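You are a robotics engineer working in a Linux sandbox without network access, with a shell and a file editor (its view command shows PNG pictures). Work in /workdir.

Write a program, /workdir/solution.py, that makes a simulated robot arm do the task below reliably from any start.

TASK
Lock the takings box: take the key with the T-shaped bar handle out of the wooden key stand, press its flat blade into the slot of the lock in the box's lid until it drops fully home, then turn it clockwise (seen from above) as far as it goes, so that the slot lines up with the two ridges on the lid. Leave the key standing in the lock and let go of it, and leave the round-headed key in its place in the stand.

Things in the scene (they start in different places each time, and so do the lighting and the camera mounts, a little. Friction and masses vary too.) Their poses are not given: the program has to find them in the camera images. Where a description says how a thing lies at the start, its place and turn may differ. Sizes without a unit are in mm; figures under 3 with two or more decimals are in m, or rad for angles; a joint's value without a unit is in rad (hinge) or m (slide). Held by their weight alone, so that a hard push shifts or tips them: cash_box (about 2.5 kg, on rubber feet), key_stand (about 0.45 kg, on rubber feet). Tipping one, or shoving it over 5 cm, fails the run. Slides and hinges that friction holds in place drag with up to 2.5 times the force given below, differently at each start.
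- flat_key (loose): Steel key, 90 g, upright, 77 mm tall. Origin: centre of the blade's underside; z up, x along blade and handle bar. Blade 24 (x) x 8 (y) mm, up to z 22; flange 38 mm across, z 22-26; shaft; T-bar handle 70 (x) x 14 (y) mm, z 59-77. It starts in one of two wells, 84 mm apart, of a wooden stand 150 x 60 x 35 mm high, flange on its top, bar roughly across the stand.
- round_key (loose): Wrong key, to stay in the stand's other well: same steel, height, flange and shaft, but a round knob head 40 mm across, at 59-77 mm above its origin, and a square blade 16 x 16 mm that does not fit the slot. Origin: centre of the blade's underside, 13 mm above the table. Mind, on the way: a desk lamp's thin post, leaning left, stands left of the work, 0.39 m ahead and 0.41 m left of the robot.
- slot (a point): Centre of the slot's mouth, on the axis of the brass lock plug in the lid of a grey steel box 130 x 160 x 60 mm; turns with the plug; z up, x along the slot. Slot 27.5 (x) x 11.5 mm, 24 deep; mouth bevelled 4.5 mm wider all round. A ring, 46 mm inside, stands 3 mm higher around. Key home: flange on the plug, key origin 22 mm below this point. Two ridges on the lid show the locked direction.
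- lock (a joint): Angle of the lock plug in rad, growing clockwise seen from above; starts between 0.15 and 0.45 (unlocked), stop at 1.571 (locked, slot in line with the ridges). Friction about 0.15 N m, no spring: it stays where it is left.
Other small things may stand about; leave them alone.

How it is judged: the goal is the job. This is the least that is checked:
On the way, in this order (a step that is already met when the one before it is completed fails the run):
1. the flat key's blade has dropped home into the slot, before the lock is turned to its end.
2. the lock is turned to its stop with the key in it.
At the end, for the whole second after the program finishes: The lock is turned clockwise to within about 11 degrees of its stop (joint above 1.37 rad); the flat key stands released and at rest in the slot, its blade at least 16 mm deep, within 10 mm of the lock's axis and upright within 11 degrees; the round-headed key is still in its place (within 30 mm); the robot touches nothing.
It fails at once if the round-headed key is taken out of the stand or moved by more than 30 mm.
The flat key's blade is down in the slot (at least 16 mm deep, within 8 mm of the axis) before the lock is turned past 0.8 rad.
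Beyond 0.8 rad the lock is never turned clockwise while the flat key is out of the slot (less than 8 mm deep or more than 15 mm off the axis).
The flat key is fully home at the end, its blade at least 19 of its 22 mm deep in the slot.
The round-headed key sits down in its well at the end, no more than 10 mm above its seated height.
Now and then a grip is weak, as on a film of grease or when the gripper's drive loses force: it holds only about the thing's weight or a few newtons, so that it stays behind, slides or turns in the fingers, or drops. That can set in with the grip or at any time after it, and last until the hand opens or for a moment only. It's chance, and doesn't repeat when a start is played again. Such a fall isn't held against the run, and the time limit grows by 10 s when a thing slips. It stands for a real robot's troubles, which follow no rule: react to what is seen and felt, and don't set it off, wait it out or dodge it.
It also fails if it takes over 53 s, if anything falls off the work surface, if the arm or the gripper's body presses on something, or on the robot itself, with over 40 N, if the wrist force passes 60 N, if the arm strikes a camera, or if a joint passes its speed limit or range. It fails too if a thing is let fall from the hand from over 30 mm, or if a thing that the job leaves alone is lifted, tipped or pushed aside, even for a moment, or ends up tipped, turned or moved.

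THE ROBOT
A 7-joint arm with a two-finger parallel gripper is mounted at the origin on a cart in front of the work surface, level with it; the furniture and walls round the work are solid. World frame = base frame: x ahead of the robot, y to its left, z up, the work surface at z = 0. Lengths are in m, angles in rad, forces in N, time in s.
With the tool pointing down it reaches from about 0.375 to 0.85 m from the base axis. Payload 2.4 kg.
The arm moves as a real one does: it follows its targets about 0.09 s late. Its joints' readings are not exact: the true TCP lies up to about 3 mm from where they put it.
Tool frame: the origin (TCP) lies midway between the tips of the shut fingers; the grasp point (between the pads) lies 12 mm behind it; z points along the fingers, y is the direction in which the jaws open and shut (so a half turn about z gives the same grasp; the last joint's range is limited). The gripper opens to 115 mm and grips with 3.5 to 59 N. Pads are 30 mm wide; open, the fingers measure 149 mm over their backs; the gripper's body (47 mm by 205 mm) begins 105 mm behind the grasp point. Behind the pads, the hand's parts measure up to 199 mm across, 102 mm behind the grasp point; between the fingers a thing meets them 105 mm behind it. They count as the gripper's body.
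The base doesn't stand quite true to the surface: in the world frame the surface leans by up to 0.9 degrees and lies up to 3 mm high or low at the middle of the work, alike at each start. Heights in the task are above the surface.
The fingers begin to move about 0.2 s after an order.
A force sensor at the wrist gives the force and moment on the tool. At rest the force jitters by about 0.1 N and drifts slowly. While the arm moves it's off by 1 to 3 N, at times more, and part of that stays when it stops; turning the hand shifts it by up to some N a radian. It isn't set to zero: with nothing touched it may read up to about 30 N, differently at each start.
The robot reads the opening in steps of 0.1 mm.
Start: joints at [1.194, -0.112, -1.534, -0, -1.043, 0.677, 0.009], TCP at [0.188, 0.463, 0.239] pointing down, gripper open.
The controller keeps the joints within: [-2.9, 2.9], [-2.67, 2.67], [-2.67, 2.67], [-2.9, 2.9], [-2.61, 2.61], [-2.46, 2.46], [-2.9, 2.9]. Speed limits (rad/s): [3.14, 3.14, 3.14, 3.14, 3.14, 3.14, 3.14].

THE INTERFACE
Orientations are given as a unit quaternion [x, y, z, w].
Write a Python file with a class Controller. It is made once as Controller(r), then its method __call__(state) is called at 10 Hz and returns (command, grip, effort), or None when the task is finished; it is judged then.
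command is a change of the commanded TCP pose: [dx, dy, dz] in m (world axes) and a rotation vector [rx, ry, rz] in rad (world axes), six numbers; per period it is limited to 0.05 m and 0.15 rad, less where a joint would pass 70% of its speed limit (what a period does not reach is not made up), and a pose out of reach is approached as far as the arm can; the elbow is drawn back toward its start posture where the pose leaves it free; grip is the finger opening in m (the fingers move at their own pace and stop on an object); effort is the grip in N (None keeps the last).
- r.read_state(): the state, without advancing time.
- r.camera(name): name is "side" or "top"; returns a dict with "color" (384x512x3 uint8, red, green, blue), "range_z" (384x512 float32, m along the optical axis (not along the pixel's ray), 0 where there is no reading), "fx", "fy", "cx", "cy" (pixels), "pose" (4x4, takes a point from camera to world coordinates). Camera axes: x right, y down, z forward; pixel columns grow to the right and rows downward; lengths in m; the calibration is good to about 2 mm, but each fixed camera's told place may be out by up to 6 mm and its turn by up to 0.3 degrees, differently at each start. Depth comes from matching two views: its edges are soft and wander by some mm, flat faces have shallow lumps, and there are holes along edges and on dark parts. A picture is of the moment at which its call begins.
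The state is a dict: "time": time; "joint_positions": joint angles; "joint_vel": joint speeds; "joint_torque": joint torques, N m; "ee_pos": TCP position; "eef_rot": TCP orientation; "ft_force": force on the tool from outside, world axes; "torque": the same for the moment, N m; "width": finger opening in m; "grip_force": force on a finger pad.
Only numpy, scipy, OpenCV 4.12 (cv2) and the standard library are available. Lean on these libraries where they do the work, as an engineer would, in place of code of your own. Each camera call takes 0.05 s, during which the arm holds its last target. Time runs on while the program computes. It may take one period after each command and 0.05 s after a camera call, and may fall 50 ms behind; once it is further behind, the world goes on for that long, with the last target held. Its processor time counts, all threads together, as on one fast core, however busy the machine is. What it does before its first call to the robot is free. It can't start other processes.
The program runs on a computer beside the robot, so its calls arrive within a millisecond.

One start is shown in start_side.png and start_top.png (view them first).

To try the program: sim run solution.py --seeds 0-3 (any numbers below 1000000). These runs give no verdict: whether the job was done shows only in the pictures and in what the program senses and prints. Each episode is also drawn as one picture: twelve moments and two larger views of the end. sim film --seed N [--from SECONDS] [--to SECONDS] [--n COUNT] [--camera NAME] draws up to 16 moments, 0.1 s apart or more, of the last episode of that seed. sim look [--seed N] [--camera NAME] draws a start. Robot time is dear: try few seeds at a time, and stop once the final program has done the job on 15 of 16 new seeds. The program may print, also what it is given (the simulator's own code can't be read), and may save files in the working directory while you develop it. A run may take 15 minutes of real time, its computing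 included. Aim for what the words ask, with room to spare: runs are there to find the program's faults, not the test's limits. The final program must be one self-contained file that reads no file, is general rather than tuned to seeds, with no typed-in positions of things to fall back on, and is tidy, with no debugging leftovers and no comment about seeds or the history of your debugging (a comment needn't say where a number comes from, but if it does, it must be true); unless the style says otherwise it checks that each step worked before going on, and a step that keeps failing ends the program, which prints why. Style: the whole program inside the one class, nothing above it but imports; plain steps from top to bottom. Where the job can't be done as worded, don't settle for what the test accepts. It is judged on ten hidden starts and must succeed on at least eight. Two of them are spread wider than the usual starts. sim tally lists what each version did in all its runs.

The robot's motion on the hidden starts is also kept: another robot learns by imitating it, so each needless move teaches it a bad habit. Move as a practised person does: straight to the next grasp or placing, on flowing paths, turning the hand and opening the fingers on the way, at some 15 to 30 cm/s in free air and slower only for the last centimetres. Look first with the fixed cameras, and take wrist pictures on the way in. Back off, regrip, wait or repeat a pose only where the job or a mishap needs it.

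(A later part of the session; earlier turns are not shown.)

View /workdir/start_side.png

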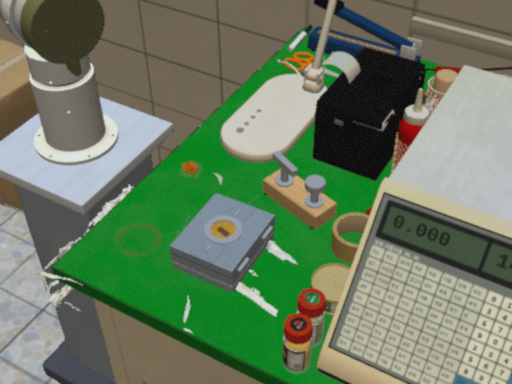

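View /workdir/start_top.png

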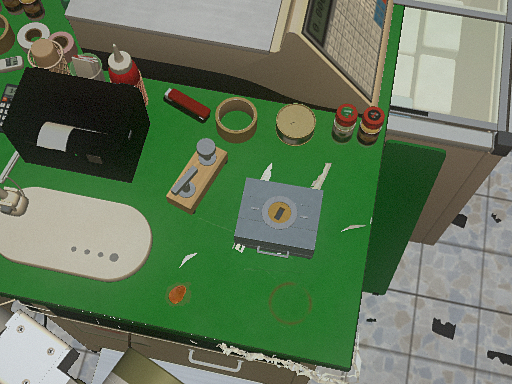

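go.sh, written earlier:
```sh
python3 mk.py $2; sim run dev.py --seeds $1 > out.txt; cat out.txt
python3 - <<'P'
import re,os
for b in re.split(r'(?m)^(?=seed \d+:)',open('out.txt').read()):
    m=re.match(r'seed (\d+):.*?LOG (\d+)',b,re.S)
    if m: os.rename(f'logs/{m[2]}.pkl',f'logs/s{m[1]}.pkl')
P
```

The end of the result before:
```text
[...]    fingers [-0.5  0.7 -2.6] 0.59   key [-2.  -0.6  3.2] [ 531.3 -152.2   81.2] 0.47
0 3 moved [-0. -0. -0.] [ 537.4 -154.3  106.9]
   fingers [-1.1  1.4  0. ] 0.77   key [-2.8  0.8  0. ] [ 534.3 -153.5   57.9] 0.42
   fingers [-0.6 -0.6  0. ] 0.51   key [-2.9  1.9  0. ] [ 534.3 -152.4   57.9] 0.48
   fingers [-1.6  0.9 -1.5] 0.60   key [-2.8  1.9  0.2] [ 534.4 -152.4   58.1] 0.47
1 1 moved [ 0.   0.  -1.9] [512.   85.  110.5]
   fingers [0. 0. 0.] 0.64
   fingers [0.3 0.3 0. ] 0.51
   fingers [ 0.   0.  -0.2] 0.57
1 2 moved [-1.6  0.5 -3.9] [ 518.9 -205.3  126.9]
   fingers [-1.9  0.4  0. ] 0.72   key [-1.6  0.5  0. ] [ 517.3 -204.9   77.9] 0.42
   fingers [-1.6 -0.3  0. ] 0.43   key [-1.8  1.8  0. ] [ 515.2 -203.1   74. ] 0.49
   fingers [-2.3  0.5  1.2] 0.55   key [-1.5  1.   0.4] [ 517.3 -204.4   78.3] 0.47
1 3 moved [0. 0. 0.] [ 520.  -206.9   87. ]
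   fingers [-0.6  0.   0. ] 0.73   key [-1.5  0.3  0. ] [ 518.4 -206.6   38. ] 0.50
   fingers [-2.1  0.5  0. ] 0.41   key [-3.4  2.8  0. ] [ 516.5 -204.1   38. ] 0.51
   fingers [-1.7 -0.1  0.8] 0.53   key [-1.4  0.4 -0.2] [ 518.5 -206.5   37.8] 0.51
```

```bash
cd /workdir; cat > t5.py <<'E'
from t4 import *
s=C(Fake());log,pics,fits=pickle.load(open('logs/s0.pkl','rb'))
s.shift=pics[2][2];lock=np.array([.5329,-.1532,.0584]);Rz=s.upright(-.095)
rows=[]
for j in (0,1):
  row=[]
  for i in (0,2,3):
    v=pics[i][1][j];S=12;H=25
    o=np.round(s.project(v,lock+[0,0,.015])).astype(int)-H
    im=cv2.warpAffine(v['color'][...,::-1],np.float32([[S,0,-S*o[0]],[0,S,-S*o[1]]]),(2*H*S,2*H*S),flags=cv2.INTER_CUBIC)
    for part in (s.block((-.01375,.01375),(-.00575,.00575),(-.0042,)),s.block((-.01825,.01825),(-.01025,.01025),(0,)),s.disc(.023,.003)):
        for q in (s.project(v,s.outline(v,[part],(Rz,lock),[])[0])-o)*S: cv2.circle(im,tuple(np.round(q).astype(int)),1,(0,0,255),-1)
    row.append(im)
  rows.append(np.hstack(row))
cv2.imwrite('z.png',np.vstack(rows))
E
python3 t5.py
```

View /workdir/z.png

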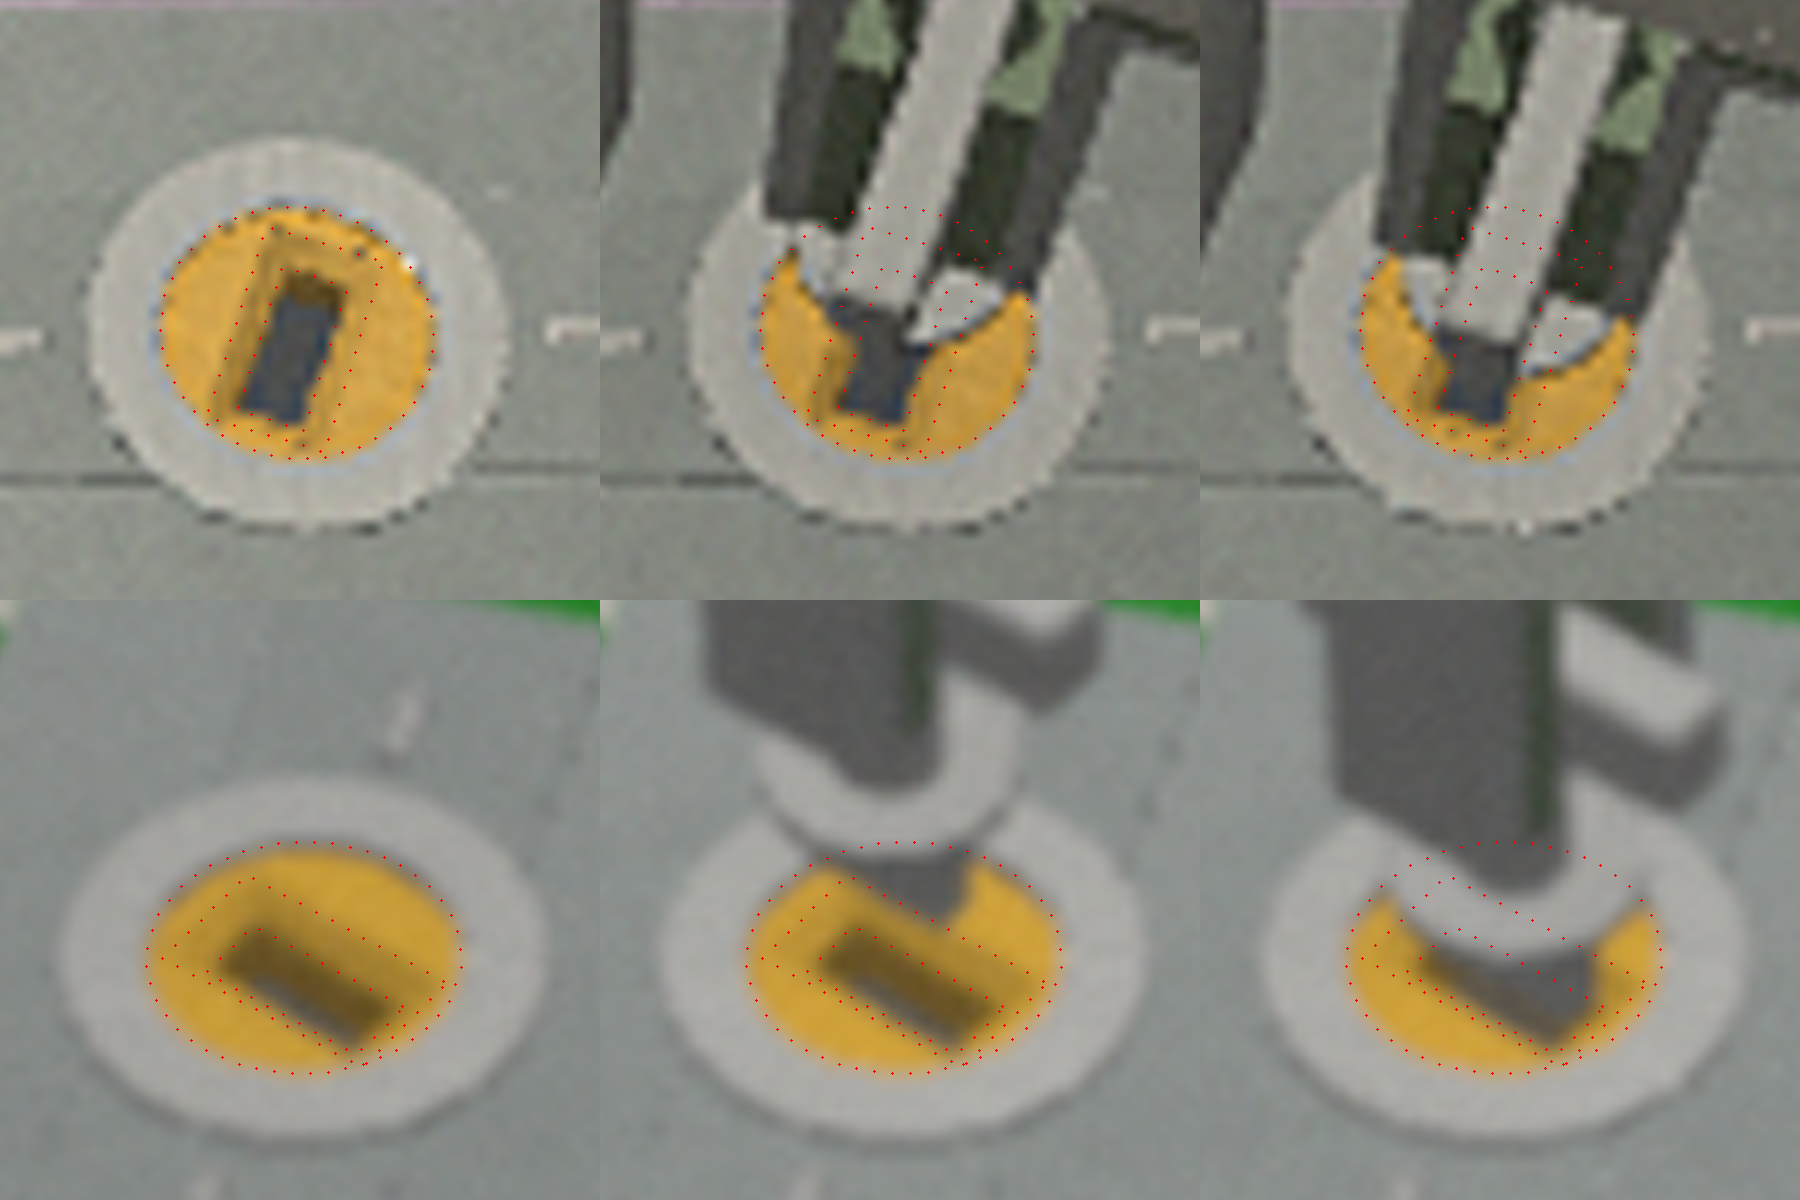

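```bash
cd /workdir; cat > x_probe.py <<'E'
    def job(s):
        try:
            views = s.look(); s.find_lock(views); s.find_standing_key(views)
            yield from s.reach(); yield from s.grip()
            h=s.held;k0=s.key[1].copy()
            yield from s.carry()
            s.held=(h[0],(h[1]+s.held[1])/2)
            rot, home = s.hand_for((s.target_rot @ s.held[0], s.lock - s.BLADE * s.UP))
            yield from s.travel([home + (s.BLADE + 0.006) * s.UP], rot, speed=0.04, end_speed=0.02)
            F=[]
            for i in range(50):
                if i<3: F.append(s.state['ft_force']); zero=np.mean(F,0)
                f=s.state['ft_force']-zero
                if s.hand()[1][2]<home[2]+.008: break
                n=np.linalg.norm(f[:2])+1e-9
                side=f[:2]/n*np.clip(.0003*(n-.7),0,.001)*(f[2]>3)
                yield s.step(np.r_[side,-.002*np.clip(1-f[2]/12,-.3,1)])
            print('ticks',i)
            for i in range(3): yield s.step()
            s.look()
            zero=s.state['ft_force']
            for ax in (0,1):
                u=s.target_rot[:,ax].copy();c0=s.target.copy();ends=[]
                for sg in (1,-1):
                    for i in range(40):
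                        if -(s.state['ft_force']-zero)@u*sg>6 and i>1: break
                        yield s.step(u*sg*.0005)
                    ends.append(s.hand()[1]);yield s.step(c0-s.target);yield s.step();yield s.step()
                mid=np.mean(ends,0)
                print('axis',ax,'gap %.1f'%((ends[0]-ends[1])@u*1e3),'centre vs home %.1f'%((mid-home)@u*1e3),'MID',repr(float(mid@u)),list(map(float,u)))
                yield s.step(u*((mid-s.target)@u));yield s.step();yield s.step()
            s.look()
            yield from s.travel([s.target+[0,0,.06]])
            fr=(abs(k0[0])*1e4%1)*.6
            g=s.travel([np.r_[k0[:2],s.target[2]]])
            p0=s.target.copy();L=np.linalg.norm(k0[:2]-p0[:2])
            for c in g:
                if np.linalg.norm(s.target-p0)>fr*L-.02: s.opening=.03
                yield c
            yield from s.travel([s.target+[0,0,.06],[.33,.26,.24]])
            yield s.step();yield s.step()
            s.look()
        except RuntimeError as e: print(e)
E
sh go.sh 2-7 x_probe.py
```

```text
seed 2: ran (20.1 s)
  peaks (forces smoothed over 0.04 s; joint_speed as a share of its limit): {'wrist_N': 7.96, 'joint_speed': 0.21}
  printed:
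    lock [ 0.5497 -0.1577  0.06  ] -0.1375006205397702 -1.4314423564262586 0.7107488480400501 0.7338850044017551 0.9121083614131055
    key [0.5141 0.058  0.013 ] -2.7349564064560634 [np.float64(0.6295093995113925)]
    hand [ 0.0042 -0.0016 -0.0001] 0.49896529243980864
    held [-0.0024  0.0019  0.0014] 0.46982843282769954 [0.0004 0.     0.0491]
    ticks 11
    axis 0 gap 16.6 centre vs home 0.6 MID -0.5628907938356282 [-0.9905616741566747, 0.13706775584332562, 0.0]
    axis 1 gap 5.7 centre vs home -0.1 MID -0.0807026870750625 [0.13706775584332523, 0.9905616741566745, 0.0]
    LOG 19731929 t=18.7
seed 3: ran (19.1 s)
  peaks (forces smoothed over 0.04 s; joint_speed as a share of its limit): {'wrist_N': 6.93, 'joint_speed': 0.21}
  printed:
    lock [ 0.5013 -0.1444  0.06  ] -0.2284116697742448 -1.5745558298434041 0.6488037788840963 0.7098933403427979 0.9394631211543547
    key [0.5169 0.0233 0.013 ] 3.045483252238339 [np.float64(0.648500113005314)]
    hand [ 0.0028 -0.0041  0.0002] 0.6137062401718669
    held [-0.0002 -0.0006  0.0015] 0.5232730832794725 [ 0.0003 -0.      0.0491]
    ticks 11
    axis 0 gap 13.5 centre vs home -0.2 MID -0.5178884495582338 [-0.9740272702654681, 0.22643073285047152, 0.0]
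    axis 1 gap 4.8 centre vs home 0.8 MID -0.022794171419723203 [0.2264307328504717, 0.9740272702654679, 0.0]
    LOG 23329731 t=17.7
seed 4: ran (18.75 s, 0.05 s of it while the program computed)
  peaks (forces smoothed over 0.04 s; joint_speed as a share of its limit): {'wrist_N': 6.61, 'joint_speed': 0.21}
  printed:
    lock [ 0.4316 -0.1007  0.06  ] -0.42314965706776114 -1.6424345928646304 0.723626970814127 0.7330893637951703 0.931725552896554
    key [0.5222 0.121  0.013 ] 2.968732699831255 [np.float64(0.20083465695763542), np.float64(0.5974843156665531)]
    hand [-0.0027 -0.0032  0.004 ] 0.6171402971696638
    held [-0.0021  0.0012  0.0011] 0.4919151162821366 [ 0.0001 -0.      0.049 ]
    ticks 11
    axis 0 gap 10.1 centre vs home -0.4 MID -0.43775109040079435 [-0.9118001077703703, 0.41063434277948757, 0.0]
    axis 1 gap 5.4 centre vs home 0.5 MID 0.08975075596686155 [0.41063434277948785, 0.9118001077703702, 0.0]
    LOG 16643190 t=17.4
seed 5: ran (19.6 s)
  peaks (forces smoothed over 0.04 s; joint_speed as a share of its limit): {'wrist_N': 7.17, 'joint_speed': 0.24}
  printed:
    lock [ 0.4415 -0.1606  0.06  ] -0.5173716927350206 -1.6425711834084227 0.7465327310566658 0.7428215450936028 0.934735766344056
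    key [0.5206 0.048  0.013 ] -2.716235360696051 [np.float64(0.6025740637740875)]
    hand [-0.0001 -0.0045 -0.0003] 0.5594657610457506
    held [-0.001   0.0019  0.0017] 0.5388685729318243 [0.0006 0.     0.0494]
    ticks 11
    axis 0 gap 13.6 centre vs home -0.8 MID -0.46332236429537943 [-0.8691221344048594, 0.4945975287923916, 0.0]
    axis 1 gap 5.5 centre vs home 1.1 MID 0.08333667098457745 [0.494597528792392, 0.8691221344048591, 0.0]
    LOG 18700819 t=18.2
seed 6: ran (22.85 s, 0.05 s of it while the program computed)
  peaks (forces smoothed over 0.04 s; joint_speed as a share of its limit): {'wrist_N': 7.1, 'joint_speed': 0.54}
  printed:
    lock [ 0.541  -0.1854  0.06  ] -0.2688096064816732 -1.4641837004811744 0.6890227708686713 0.6851606025669893 0.9062378094979718
    key [ 0.4961 -0.0282  0.013 ] 2.6085422182234725 [np.float64(0.22714097767776106), np.float64(0.18275461535195692), np.float64(0.5939166696500795)]
    hand [0.0022 0.0017 0.0005] 0.6237009845596784
    held [-0.0013  0.0001  0.0006] 0.4752884180642798 [-0.0002 -0.      0.0491]
    ticks 11
    axis 0 gap 14.6 centre vs home -1.2 MID -0.5708174168905583 [-0.9640877288149721, 0.2655839813474994, 0.0]
    axis 1 gap 5.7 centre vs home 0.9 MID -0.03624805798251296 [0.26558398134749917, 0.9640877288149724, 0.0]
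    LOG 26306489 t=21.4
seed 7: ran (23.3 s)
  peaks (forces smoothed over 0.04 s; joint_speed as a share of its limit): {'wrist_N': 6.91, 'joint_speed': 0.52}
  printed:
    lock [ 0.4127 -0.1829  0.06  ] -0.5683243626848483 -1.856760151096809 0.7511904404770606 0.7270430519936899 0.9496262721167926
    key [ 0.5379 -0.0358  0.013 ] 2.568562601583513 [np.float64(0.5985263358634999)]
    hand [-0.0027 -0.0018  0.0011] 0.6044295613670916
    held [-0.0003  0.0018  0.0015] 0.5212220494676433 [-0.0002 -0.      0.0491]
    ticks 12
    axis 0 gap 13.2 centre vs home 0.4 MID -0.4475470730319777 [-0.8428040204085985, 0.538220571125911, 0.0]
    axis 1 gap 5.3 centre vs home 1.0 MID 0.07133628518471871 [0.5382205711259108, 0.8428040204085988, 0.0]
    LOG 14550098 t=21.9
seed 2 drawn, picture: /workdir/pics/film_19_2.png
seed 3 drawn, picture: /workdir/pics/film_19_3.png
seed 4 drawn, picture: /workdir/pics/film_19_4.png
seed 5 drawn, picture: /workdir/pics/film_19_5.png
seed 6 drawn, picture: /workdir/pics/film_19_6.png
seed 7 drawn, picture: /workdir/pics/film_19_7.png
6 run
```

```bash
cd /workdir; python3 - <<'E'
import pickle,numpy as np,cv2
rows=[[],[]]
for i in range(2,8):
    log,pics,fits=pickle.load(open(f'logs/s{i}.pkl','rb'))
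    rows[0].append(cv2.resize(pics[-1][1][0]['color'][100:300,160:380,::-1],None,fx=2.6,fy=2.6))
    rows[1].append(cv2.resize(pics[-1][1][1]['color'][120:320,140:360,::-1],None,fx=2.6,fy=2.6))
cv2.imwrite('z.png',np.vstack([np.hstack(r[a:a+3]) for a in(0,3) for r in rows]))
E
cp -r logs logs_probe
```

View /workdir/z.png

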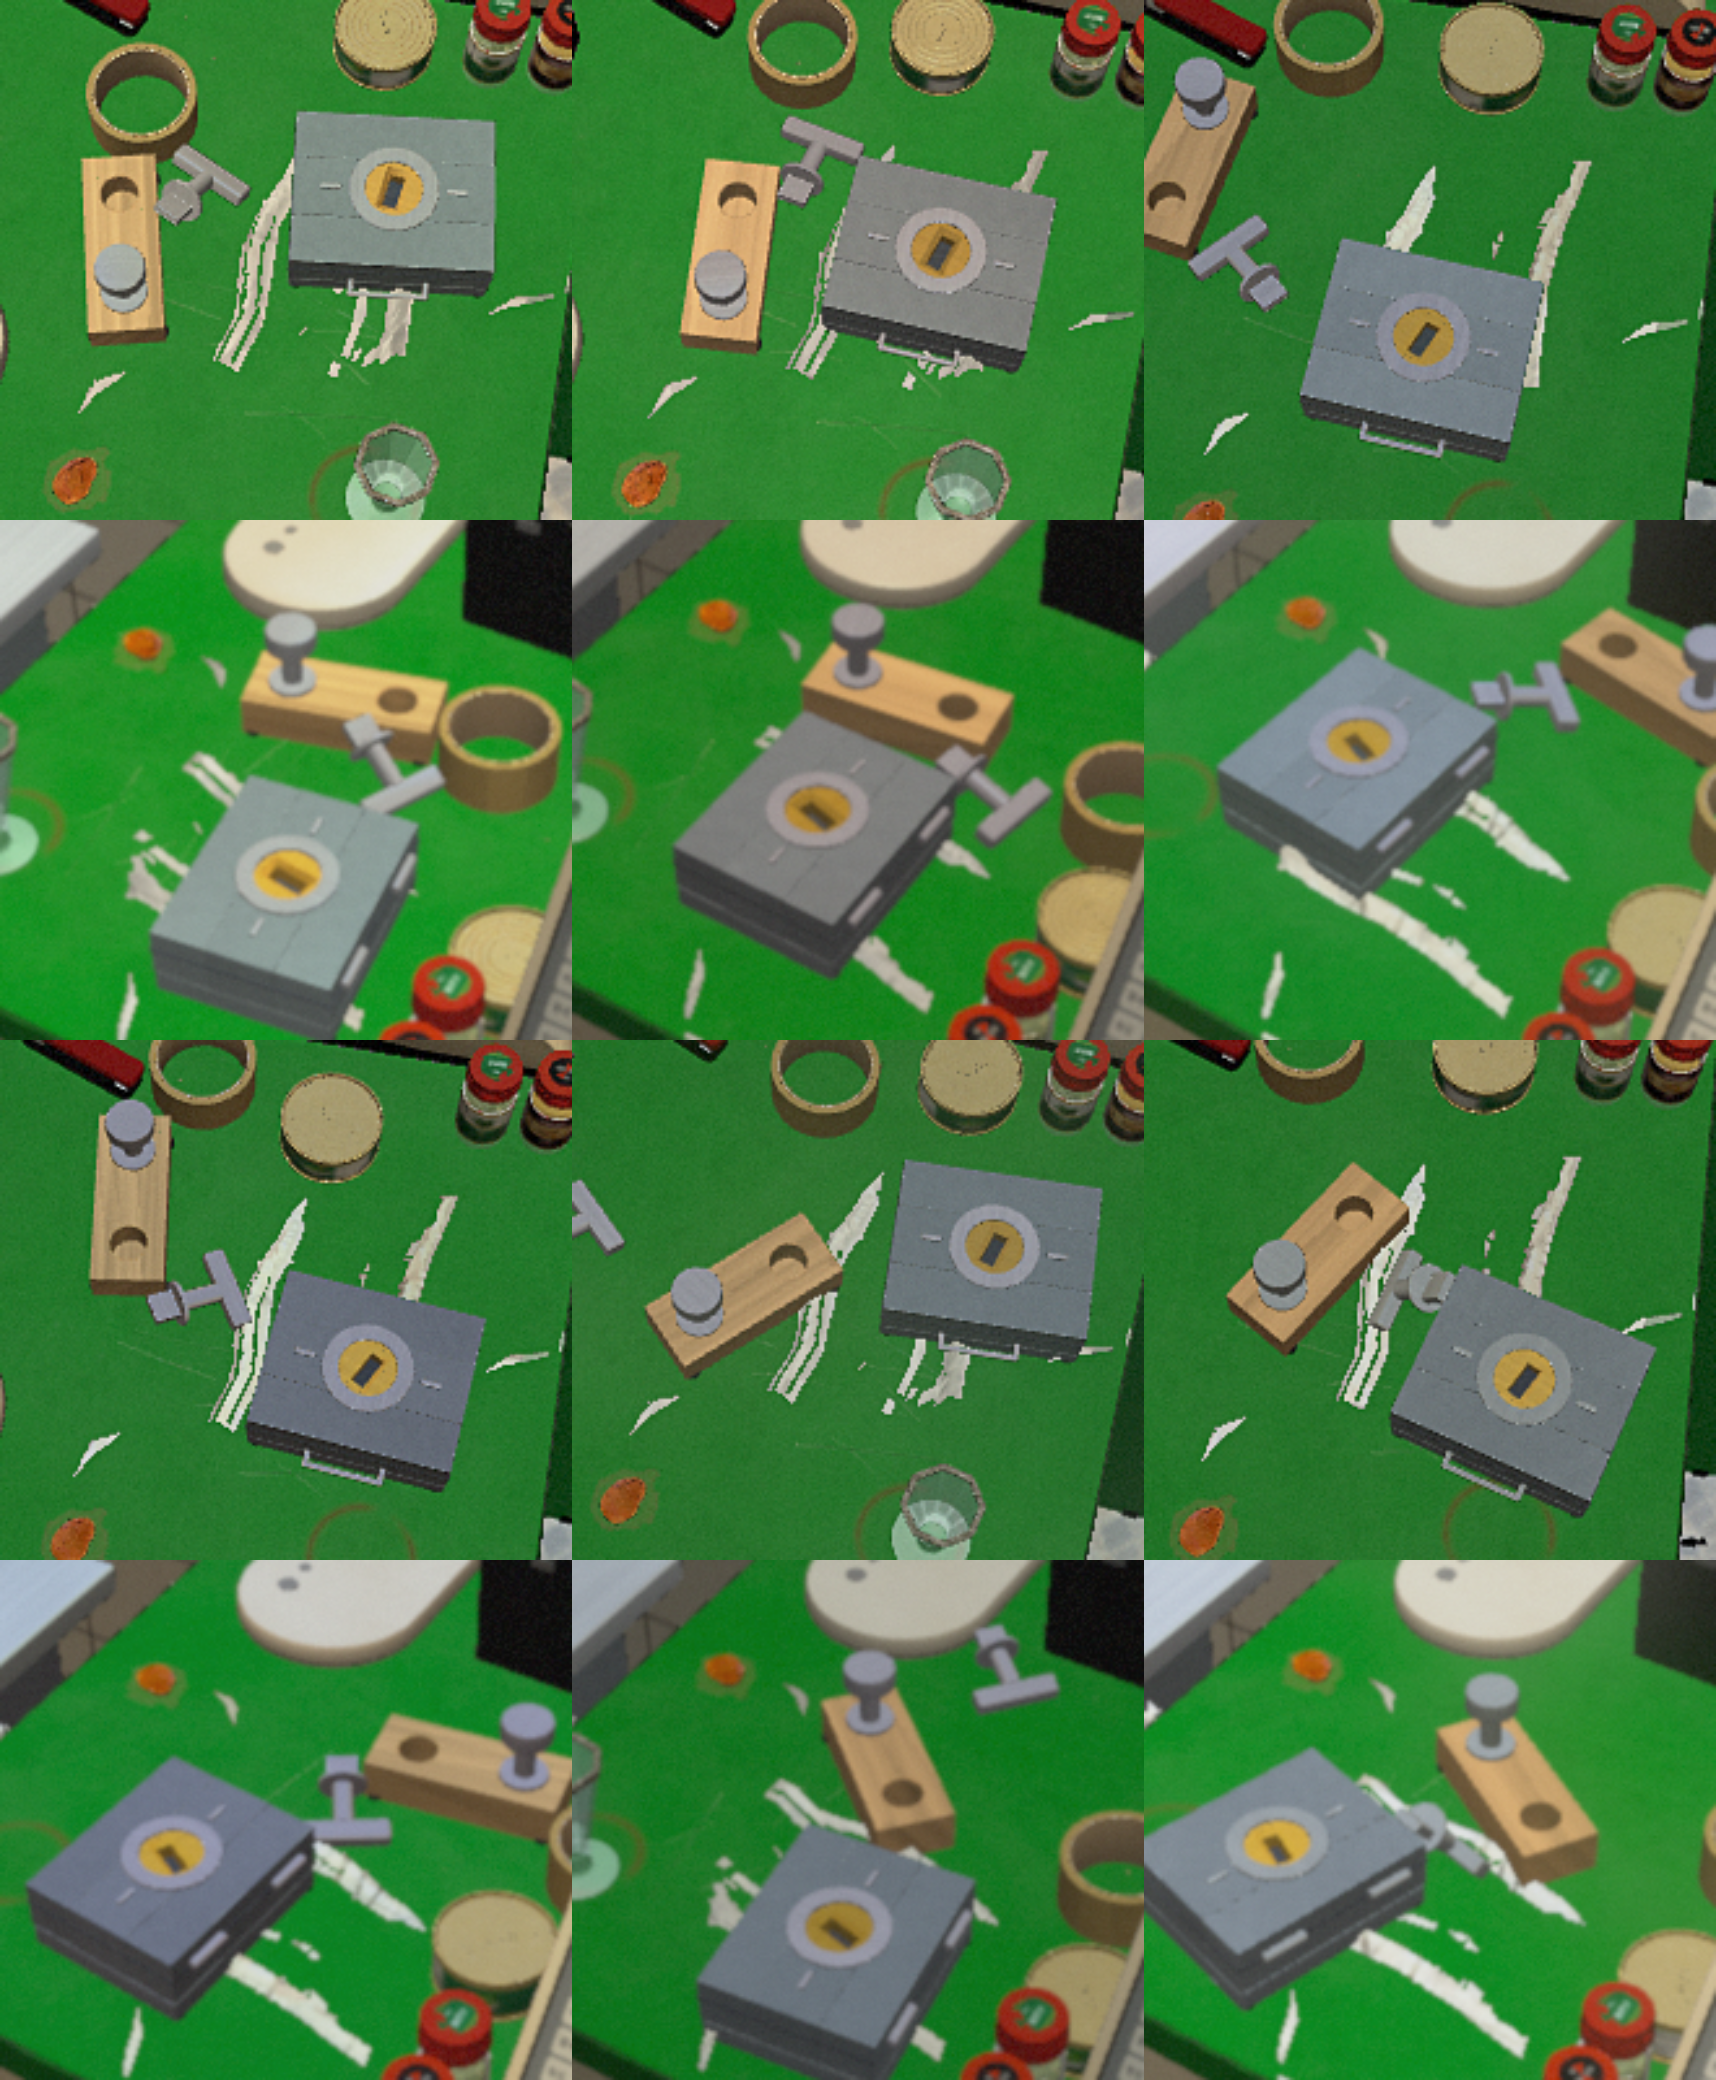

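```bash
cd /workdir; python3 - <<'E'
t=open('solution.py').read()
a=t.index('    def fit(self')
t=t[:a]+'''    def fit(self, views, parts, guess, freedom, pivot=0.0, hand_from=None, in_hand=False, tries=250, rounds=4):
        """Moves a model until its outline lies on the pictures' edges. Returns the pose and a score of 0 to 1.

        The model turns about the point of its axis at height pivot. With in_hand it follows
        the hand from the first picture to the next.
        """
        mean, spread = np.zeros(len(freedom)), np.eye(len(freedom))
        for _ in range(rounds):
            samples = np.vstack([mean, self.rng.multivariate_normal(mean, spread, tries)])
            motions = samples @ freedom
            rots = Rotation.from_rotvec(motions[:, 3:]).as_matrix() @ guess[0]
            positions = guess[1] + motions[:, :3] + pivot * (guess[0][:, 2] - rots[:, :, 2])
            support, count = np.zeros(len(samples)), 1
            for view in views:
                places = positions + in_hand * (view["hand"][1] - views[0]["hand"][1])
                covers = [] if hand_from is None else self.covers(view, hand_from)
                points, normals = self.outline(view, parts, (rots[0], places[0]), covers)
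                if len(points):
                    moved = (points - places[0]) @ rots[0] @ rots.transpose(0, 2, 1) + places[:, None]
                    xx, xy, yy = cv2.split(cv2.remap(view["edges"], self.project(view, moved), None, cv2.INTER_LINEAR))
                    a, b = normals.T
                    edge = np.sqrt(np.maximum((xx - yy) * (a * a - b * b) + 4 * xy * a * b, 0))
                    support += (edge / (edge + 0.7)).sum(axis=1)
                    count += len(points)
            scores = support / count - 0.004 * (samples ** 2).sum(axis=1)
            best = np.argsort(-scores)[:tries // 15]
            mean = samples[best[0]]
            spread = (samples[best] - mean).T @ (samples[best] - mean) / len(best) + 1e-3 * np.eye(len(freedom))
        return (rots[best[0]], positions[best[0]]), scores[best[0]]

    def find_fallen_key(self, views):
        """Searches all that has come into view since the first pictures, in any attitude."""
        for view, first in zip(views, self.first_views):
            change = cv2.GaussianBlur(np.sqrt(view["color"], dtype=np.float32) - np.sqrt(first["color"], dtype=np.float32), (0, 0), 1.0)
            view["changed"] = np.linalg.norm(change, axis=2) > 0.9
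            view["edges"] *= cv2.dilate(view["changed"].astype(np.uint8), np.ones((5, 5)))[..., None]
        top, first = views[0], self.first_views[0]
        cloud = self.cloud(top)
        risen = top["changed"] & (first["range_z"] - top["range_z"] > 0.004) & (np.abs(cloud[..., 2] - 0.07) < 0.075)
        risen = cv2.morphologyEx(risen.astype(np.uint8), cv2.MORPH_CLOSE, np.ones((5, 5))) > 0
        found = []
        for blob in self.blobs(risen, 100):
            points = cloud[blob & (top["range_z"] > 0)]
            middle = points.mean(axis=0) - 0.003 * self.UP
            if np.ptp(points[:, :2], axis=0).max() > 0.14:
                continue
            for tilt, heading in itertools.product((0.4, 1.1, 1.8, 2.4), np.arange(12) * np.pi / 6):
                rot = Rotation.from_euler("xz", (tilt, heading)).as_matrix()
                found.append(self.fit(views, self.whole_key, (rot, middle - 0.045 * rot[:, 2]),
                                      self.freedom(0.004, 0.004, 0.004, 0.15, 0.15), pivot=0.045, tries=150, rounds=2))
        for keep, size in ((8, 1.0), (3, 0.6), (1, 0.4)):
            found = [self.fit(views, self.whole_key, pose, size * self.freedom(0.004, 0.004, 0.004, 0.15, 0.15), pivot=0.045, tries=400)
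                     for pose, _ in sorted(found, key=lambda result: -result[1])[:keep]]
        return found[0]
'''
t=t.replace('hand_from=0.058, tries','hand_from=0.058, in_hand=True, tries').replace('hand_from=0.0)','hand_from=0.0, in_hand=True)')
open('solution.py','w').write(t)
E
cat > t6.py <<'E'
from t4 import *
import time
ims=[]
for seed in range(2,8):
    s=C(Fake());log,pics,fits=pickle.load(open(f'logs_probe/s{seed}.pkl','rb'))
    s.first_views=pics[0][1];t,vs,s.shift=pics[-1];vs=[prep(v) for v in vs]
    t=time.process_time();pose,sc=s.find_fallen_key(vs);t=time.process_time()-t
    print(seed,'%.2f %.2fs'%(sc,t),'tilt %.0f'%np.degrees(np.arccos(pose[0][2,2])),'bar slope %.0f'%np.degrees(np.arcsin(pose[0][2,0])),(pose[1]+.068*pose[0][:,2])*1e3)
    col=[]
    for v in vs:
        H=30;S=5;o=np.round(s.project(v,pose[1]+.04*pose[0][:,2])).astype(int)-H
        im=cv2.warpAffine(v['color'][...,::-1],np.float32([[S,0,-S*o[0]],[0,S,-S*o[1]]]),(2*H*S,2*H*S),flags=cv2.INTER_CUBIC)
        for q in (s.project(v,s.outline(v,s.whole_key,pose,[])[0])-o)*S: cv2.circle(im,tuple(np.round(q).astype(int)),1,(0,0,255),-1)
        col.append(im)
    ims.append(np.vstack(col))
cv2.imwrite('z.png',np.hstack(ims))
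E
cat > t7.py <<'E'
from t4 import *
import re
txt=open('out_probe.txt').read();truth={}
for b in re.split(r'(?m)^(?=seed \d+:)',txt)[1:]:
    m=re.findall(r'MID (\S+) (\[.*\])',b);lock=np.array(re.search(r'lock \[(.*?)\]',b)[1].split(),float);err=np.array(re.search(r'hand \[(.*?)\]',b)[1].split(),float)
    truth[int(b[5])]=(sum(float(a)*np.array(eval(u)) for a,u in m),lock-err)
res={}
for seed in range(2,8):
    s=C(Fake());log,pics,fits=pickle.load(open(f'logs_probe/s{seed}.pkl','rb'))
    held=[l[5] for l in log if l[5] is not None][0]
    t,vs,s.shift=pics[2];vs=[prep(v) for v in vs];rot,pos=vs[0]['hand'];e=(rot@held[0],pos+rot@held[1])
    tcp,lock=truth[seed];off=(lock-tcp)[:2]
    K=s.whole_key;bt=s.block((-.034,.034),(-.006,.006),(.077,));ft=s.disc(.019,.026)
    ev=lambda a:((a[1]-pos)[:2]-off)@rot[:2,:2]*1e3
    res.setdefault('none',[]).append(np.r_[ev(e),0,0])
    for nm,parts,fr in (('xyz',K,s.freedom(.002,.002,.001)),('xy',K,s.freedom(.002,.002)),('tops xy',K+[bt,ft],s.freedom(.002,.002)),('tops xyz',K+[bt,ft],s.freedom(.002,.002,.001)),('tops xyz2',K+[bt,ft],s.freedom(.002,.002,.002)),('bt xyz',K+[bt],s.freedom(.002,.002,.001)),
        ('pitch',K+[bt,ft],np.vstack([s.freedom(.002,.002,.002),np.r_[0,0,0,rot[:,1]*.05]]))):
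        a,sc=s.fit(vs,parts,e,fr,pivot=.068,hand_from=0,in_hand=True);res.setdefault(nm,[]).append(np.r_[ev(a),(a[1]-e[1])[2]*1e3,sc*100])
for k,r in res.items(): print(k,np.mean(r,0),np.std(r,0),np.array(r)[:,0],np.array(r)[:,1])
E
cp out.txt out_probe.txt; export OMP_NUM_THREADS=1; python3 t6.py; python3 t7.py
```

View /workdir/z.png

```text
2 0.58 2.18s tilt 118 bar slope 2 [551.4  -5.7  10.2]
3 0.64 1.58s tilt 102 bar slope -2 [592.6 -23.6   7.9]
4 0.65 3.81s tilt 103 bar slope -2 [501.3  69.2   8.4]
5 0.61 4.02s tilt 103 bar slope -2 [507.2 -33.   11.5]
6 0.68 2.32s tilt 101 bar slope -3 [501.  138.9   5.2]
7 0.53 4.45s tilt 143 bar slope -1 [490.  -75.4  12.2]
none [-1.1  0.4  0.   0. ] [0.8 0.6 0.  0. ] [-0.9 -0.1 -1.9 -1.8 -1.9 -0.3] [-0.9  1.   0.3  0.6  1.   0.4]
xyz [ 0.2  0.8  1.  51.1] [0.8 0.7 0.5 2.3] [ 1.2 -0.6  0.5  0.1 -0.8  1. ] [ 0.7 -0.2  0.5  1.7  0.6  1.8]
xy [ 0.   1.   0.  49.8] [0.7 0.8 0.  1.4] [ 1.3 -0.5 -0.4 -0.3 -0.6  0.7] [0.7 0.3 0.  2.  0.9 2.3]
tops xy [ 0.5  0.5  0.  54.1] [0.7 0.5 0.  1.3] [ 1.2  1.1 -0.2  0.6 -0.6  1.2] [ 0.3 -0.   0.1  0.8  0.8  1.3]
tops xyz [ 0.2  0.4  0.8 54.6] [0.7 0.4 0.4 1.4] [ 1.3  0.8  0.  -0.5 -0.8  0.3] [ 0.3 -0.1  0.   0.6  0.6  1.2]
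tops xyz2 [ 0.3  0.2  1.2 54.9] [0.7 0.3 0.6 1.5] [ 1.2  0.8  0.  -0.4 -0.6  0.7] [ 0.3 -0.2 -0.   0.5  0.4 -0.1]
bt xyz [ 0.2  0.5  1.1 52.8] [0.6 0.7 0.5 1.8] [ 0.9  0.6  0.1 -0.2 -0.8  0.5] [-0.1 -0.3 -0.   1.5  0.7  1.3]
pitch [ 0.6  0.5  1.2 55.1] [0.8 0.5 0.7 1.8] [ 0.4 -0.  -0.   1.1  0.2  2.2] [-0.3  0.5 -0.   0.8  0.7  1.1]
```

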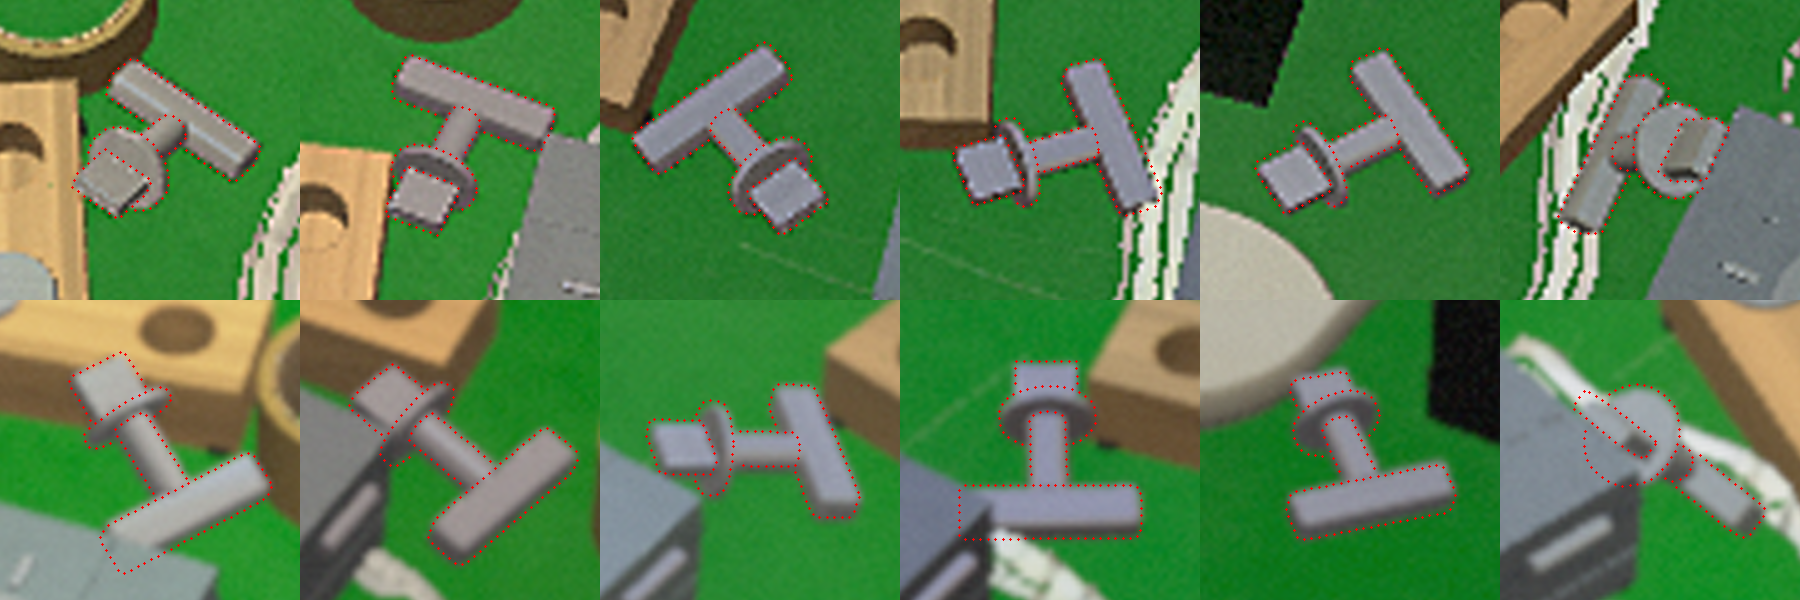

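```bash
cd /workdir; cat > x_piv.py <<'E'
    def job(s):
        views = s.look(); s.find_lock(views); s.find_standing_key(views)
        k=s.key[1];rot=s.handier(s.pointing_down(s.heading(s.key[0])+np.pi/2),k)
        s.opening=.092
        yield from s.travel([[.36,.2,.22],k+[0,0,.2],k+[0,0,.1]],rot,rounding=.2)
        s.register_to_hand(s.look());k=s.key[1]
        yield from s.travel([k+[0,0,.061]],speed=.1)
        s.opening=0
        for i in range(7): yield s.step()
        print('w',s.state['width'],s.state['grip_force'])
        base=s.handier(s.pointing_down(s.slot_heading+np.pi/2),s.lock)
        yield from s.travel([k+[0,0,.17],s.lock+[0,0,.11]],base)
        ax=base[:,1]
        for ang in (.95,-.95):
            yield from s.travel([s.lock+[0,0,.10+.01*ang]],Rotation.from_rotvec(ax*ang).as_matrix()@base)
            for i in range(4): yield s.step()
            print(s.state['joint_positions'],s.hand()[1]-s.target,Rotation.from_matrix(s.hand()[0]@s.target_rot.T).as_rotvec())
            s.look()
            s.effort=3.5
            for i in range(12): yield s.step()
            print('w',s.state['width'],s.state['grip_force'])
            s.look();s.effort=40
            for i in range(3): yield s.step()
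E
sh go.sh 3 x_piv.py; python3 pics.py 3:2:3:4:5 45
```

View /workdir/z.png

```text
seed 3: ran (14.6 s)
  peaks (forces smoothed over 0.04 s; joint_speed as a share of its limit): {'wrist_N': 4.43, 'joint_speed': 0.38}
  printed:
    lock [ 0.5013 -0.1444  0.06  ] -0.22358683307588825 -1.574514727145796 0.6468306977974957 0.7087230944397486 0.9394631211543547
    key [0.5168 0.0238 0.013 ] 3.0814052618509833 [np.float64(0.65024869641281)]
    hand [ 0.0031 -0.0048  0.0013] 0.6434285121844994
    w 0.069662 39.9978643655777
    [ 0.3978  0.34   -1.5741 -0.7511 -1.0202  0.8026 -0.9114] [ 0.0006  0.0002 -0.0009] [ 0.0011 -0.0007 -0.0002]
    w 0.07002799999999999 3.4977474063634872
    [-0.9096  0.4256 -1.4567  0.7237 -1.0193  0.8686 -2.2546] [ 0.0001  0.0002 -0.0005] [-0.0007  0.0001  0.    ]
    w 0.07002799999999999 3.4975554049015045
    LOG 23329731 t=13.3
seed 3 drawn, picture: /workdir/pics/film_20_3.png
1 run
```

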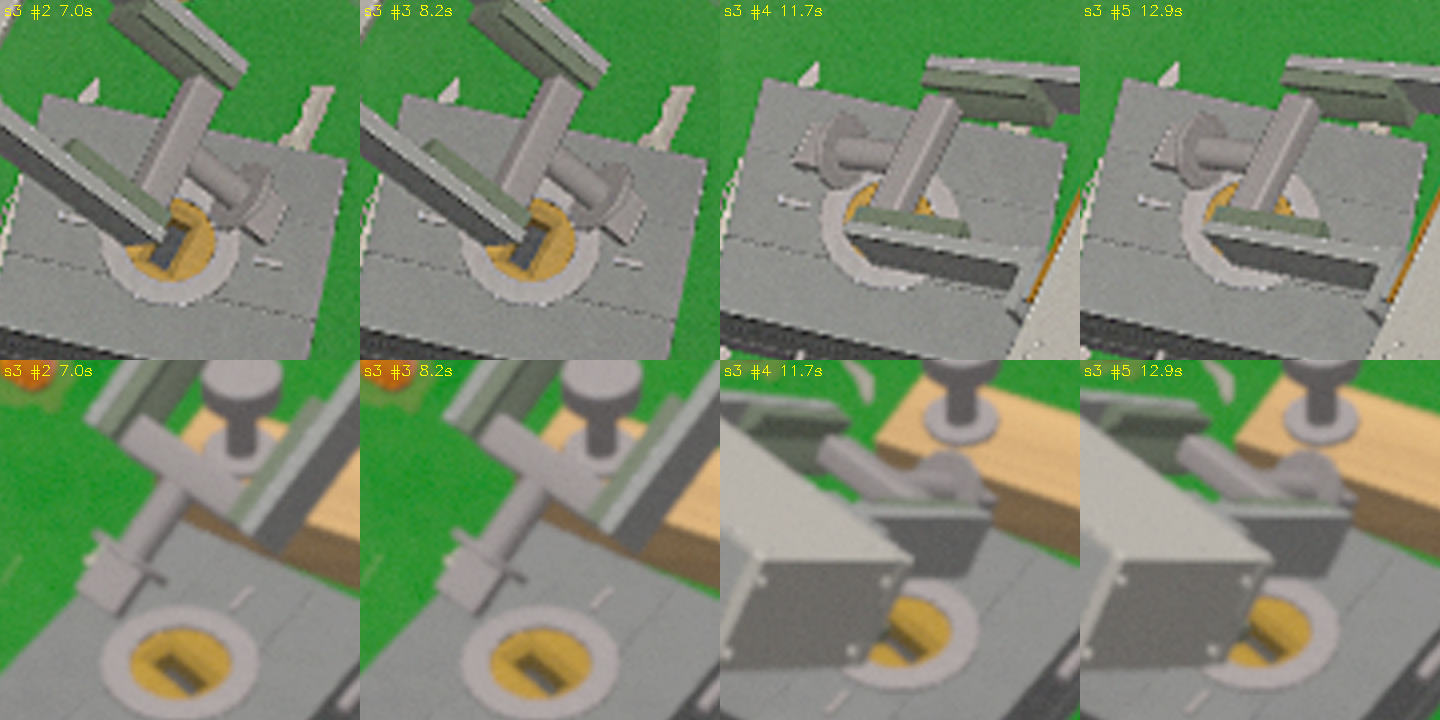

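View /workdir/pics/film_20_3.png

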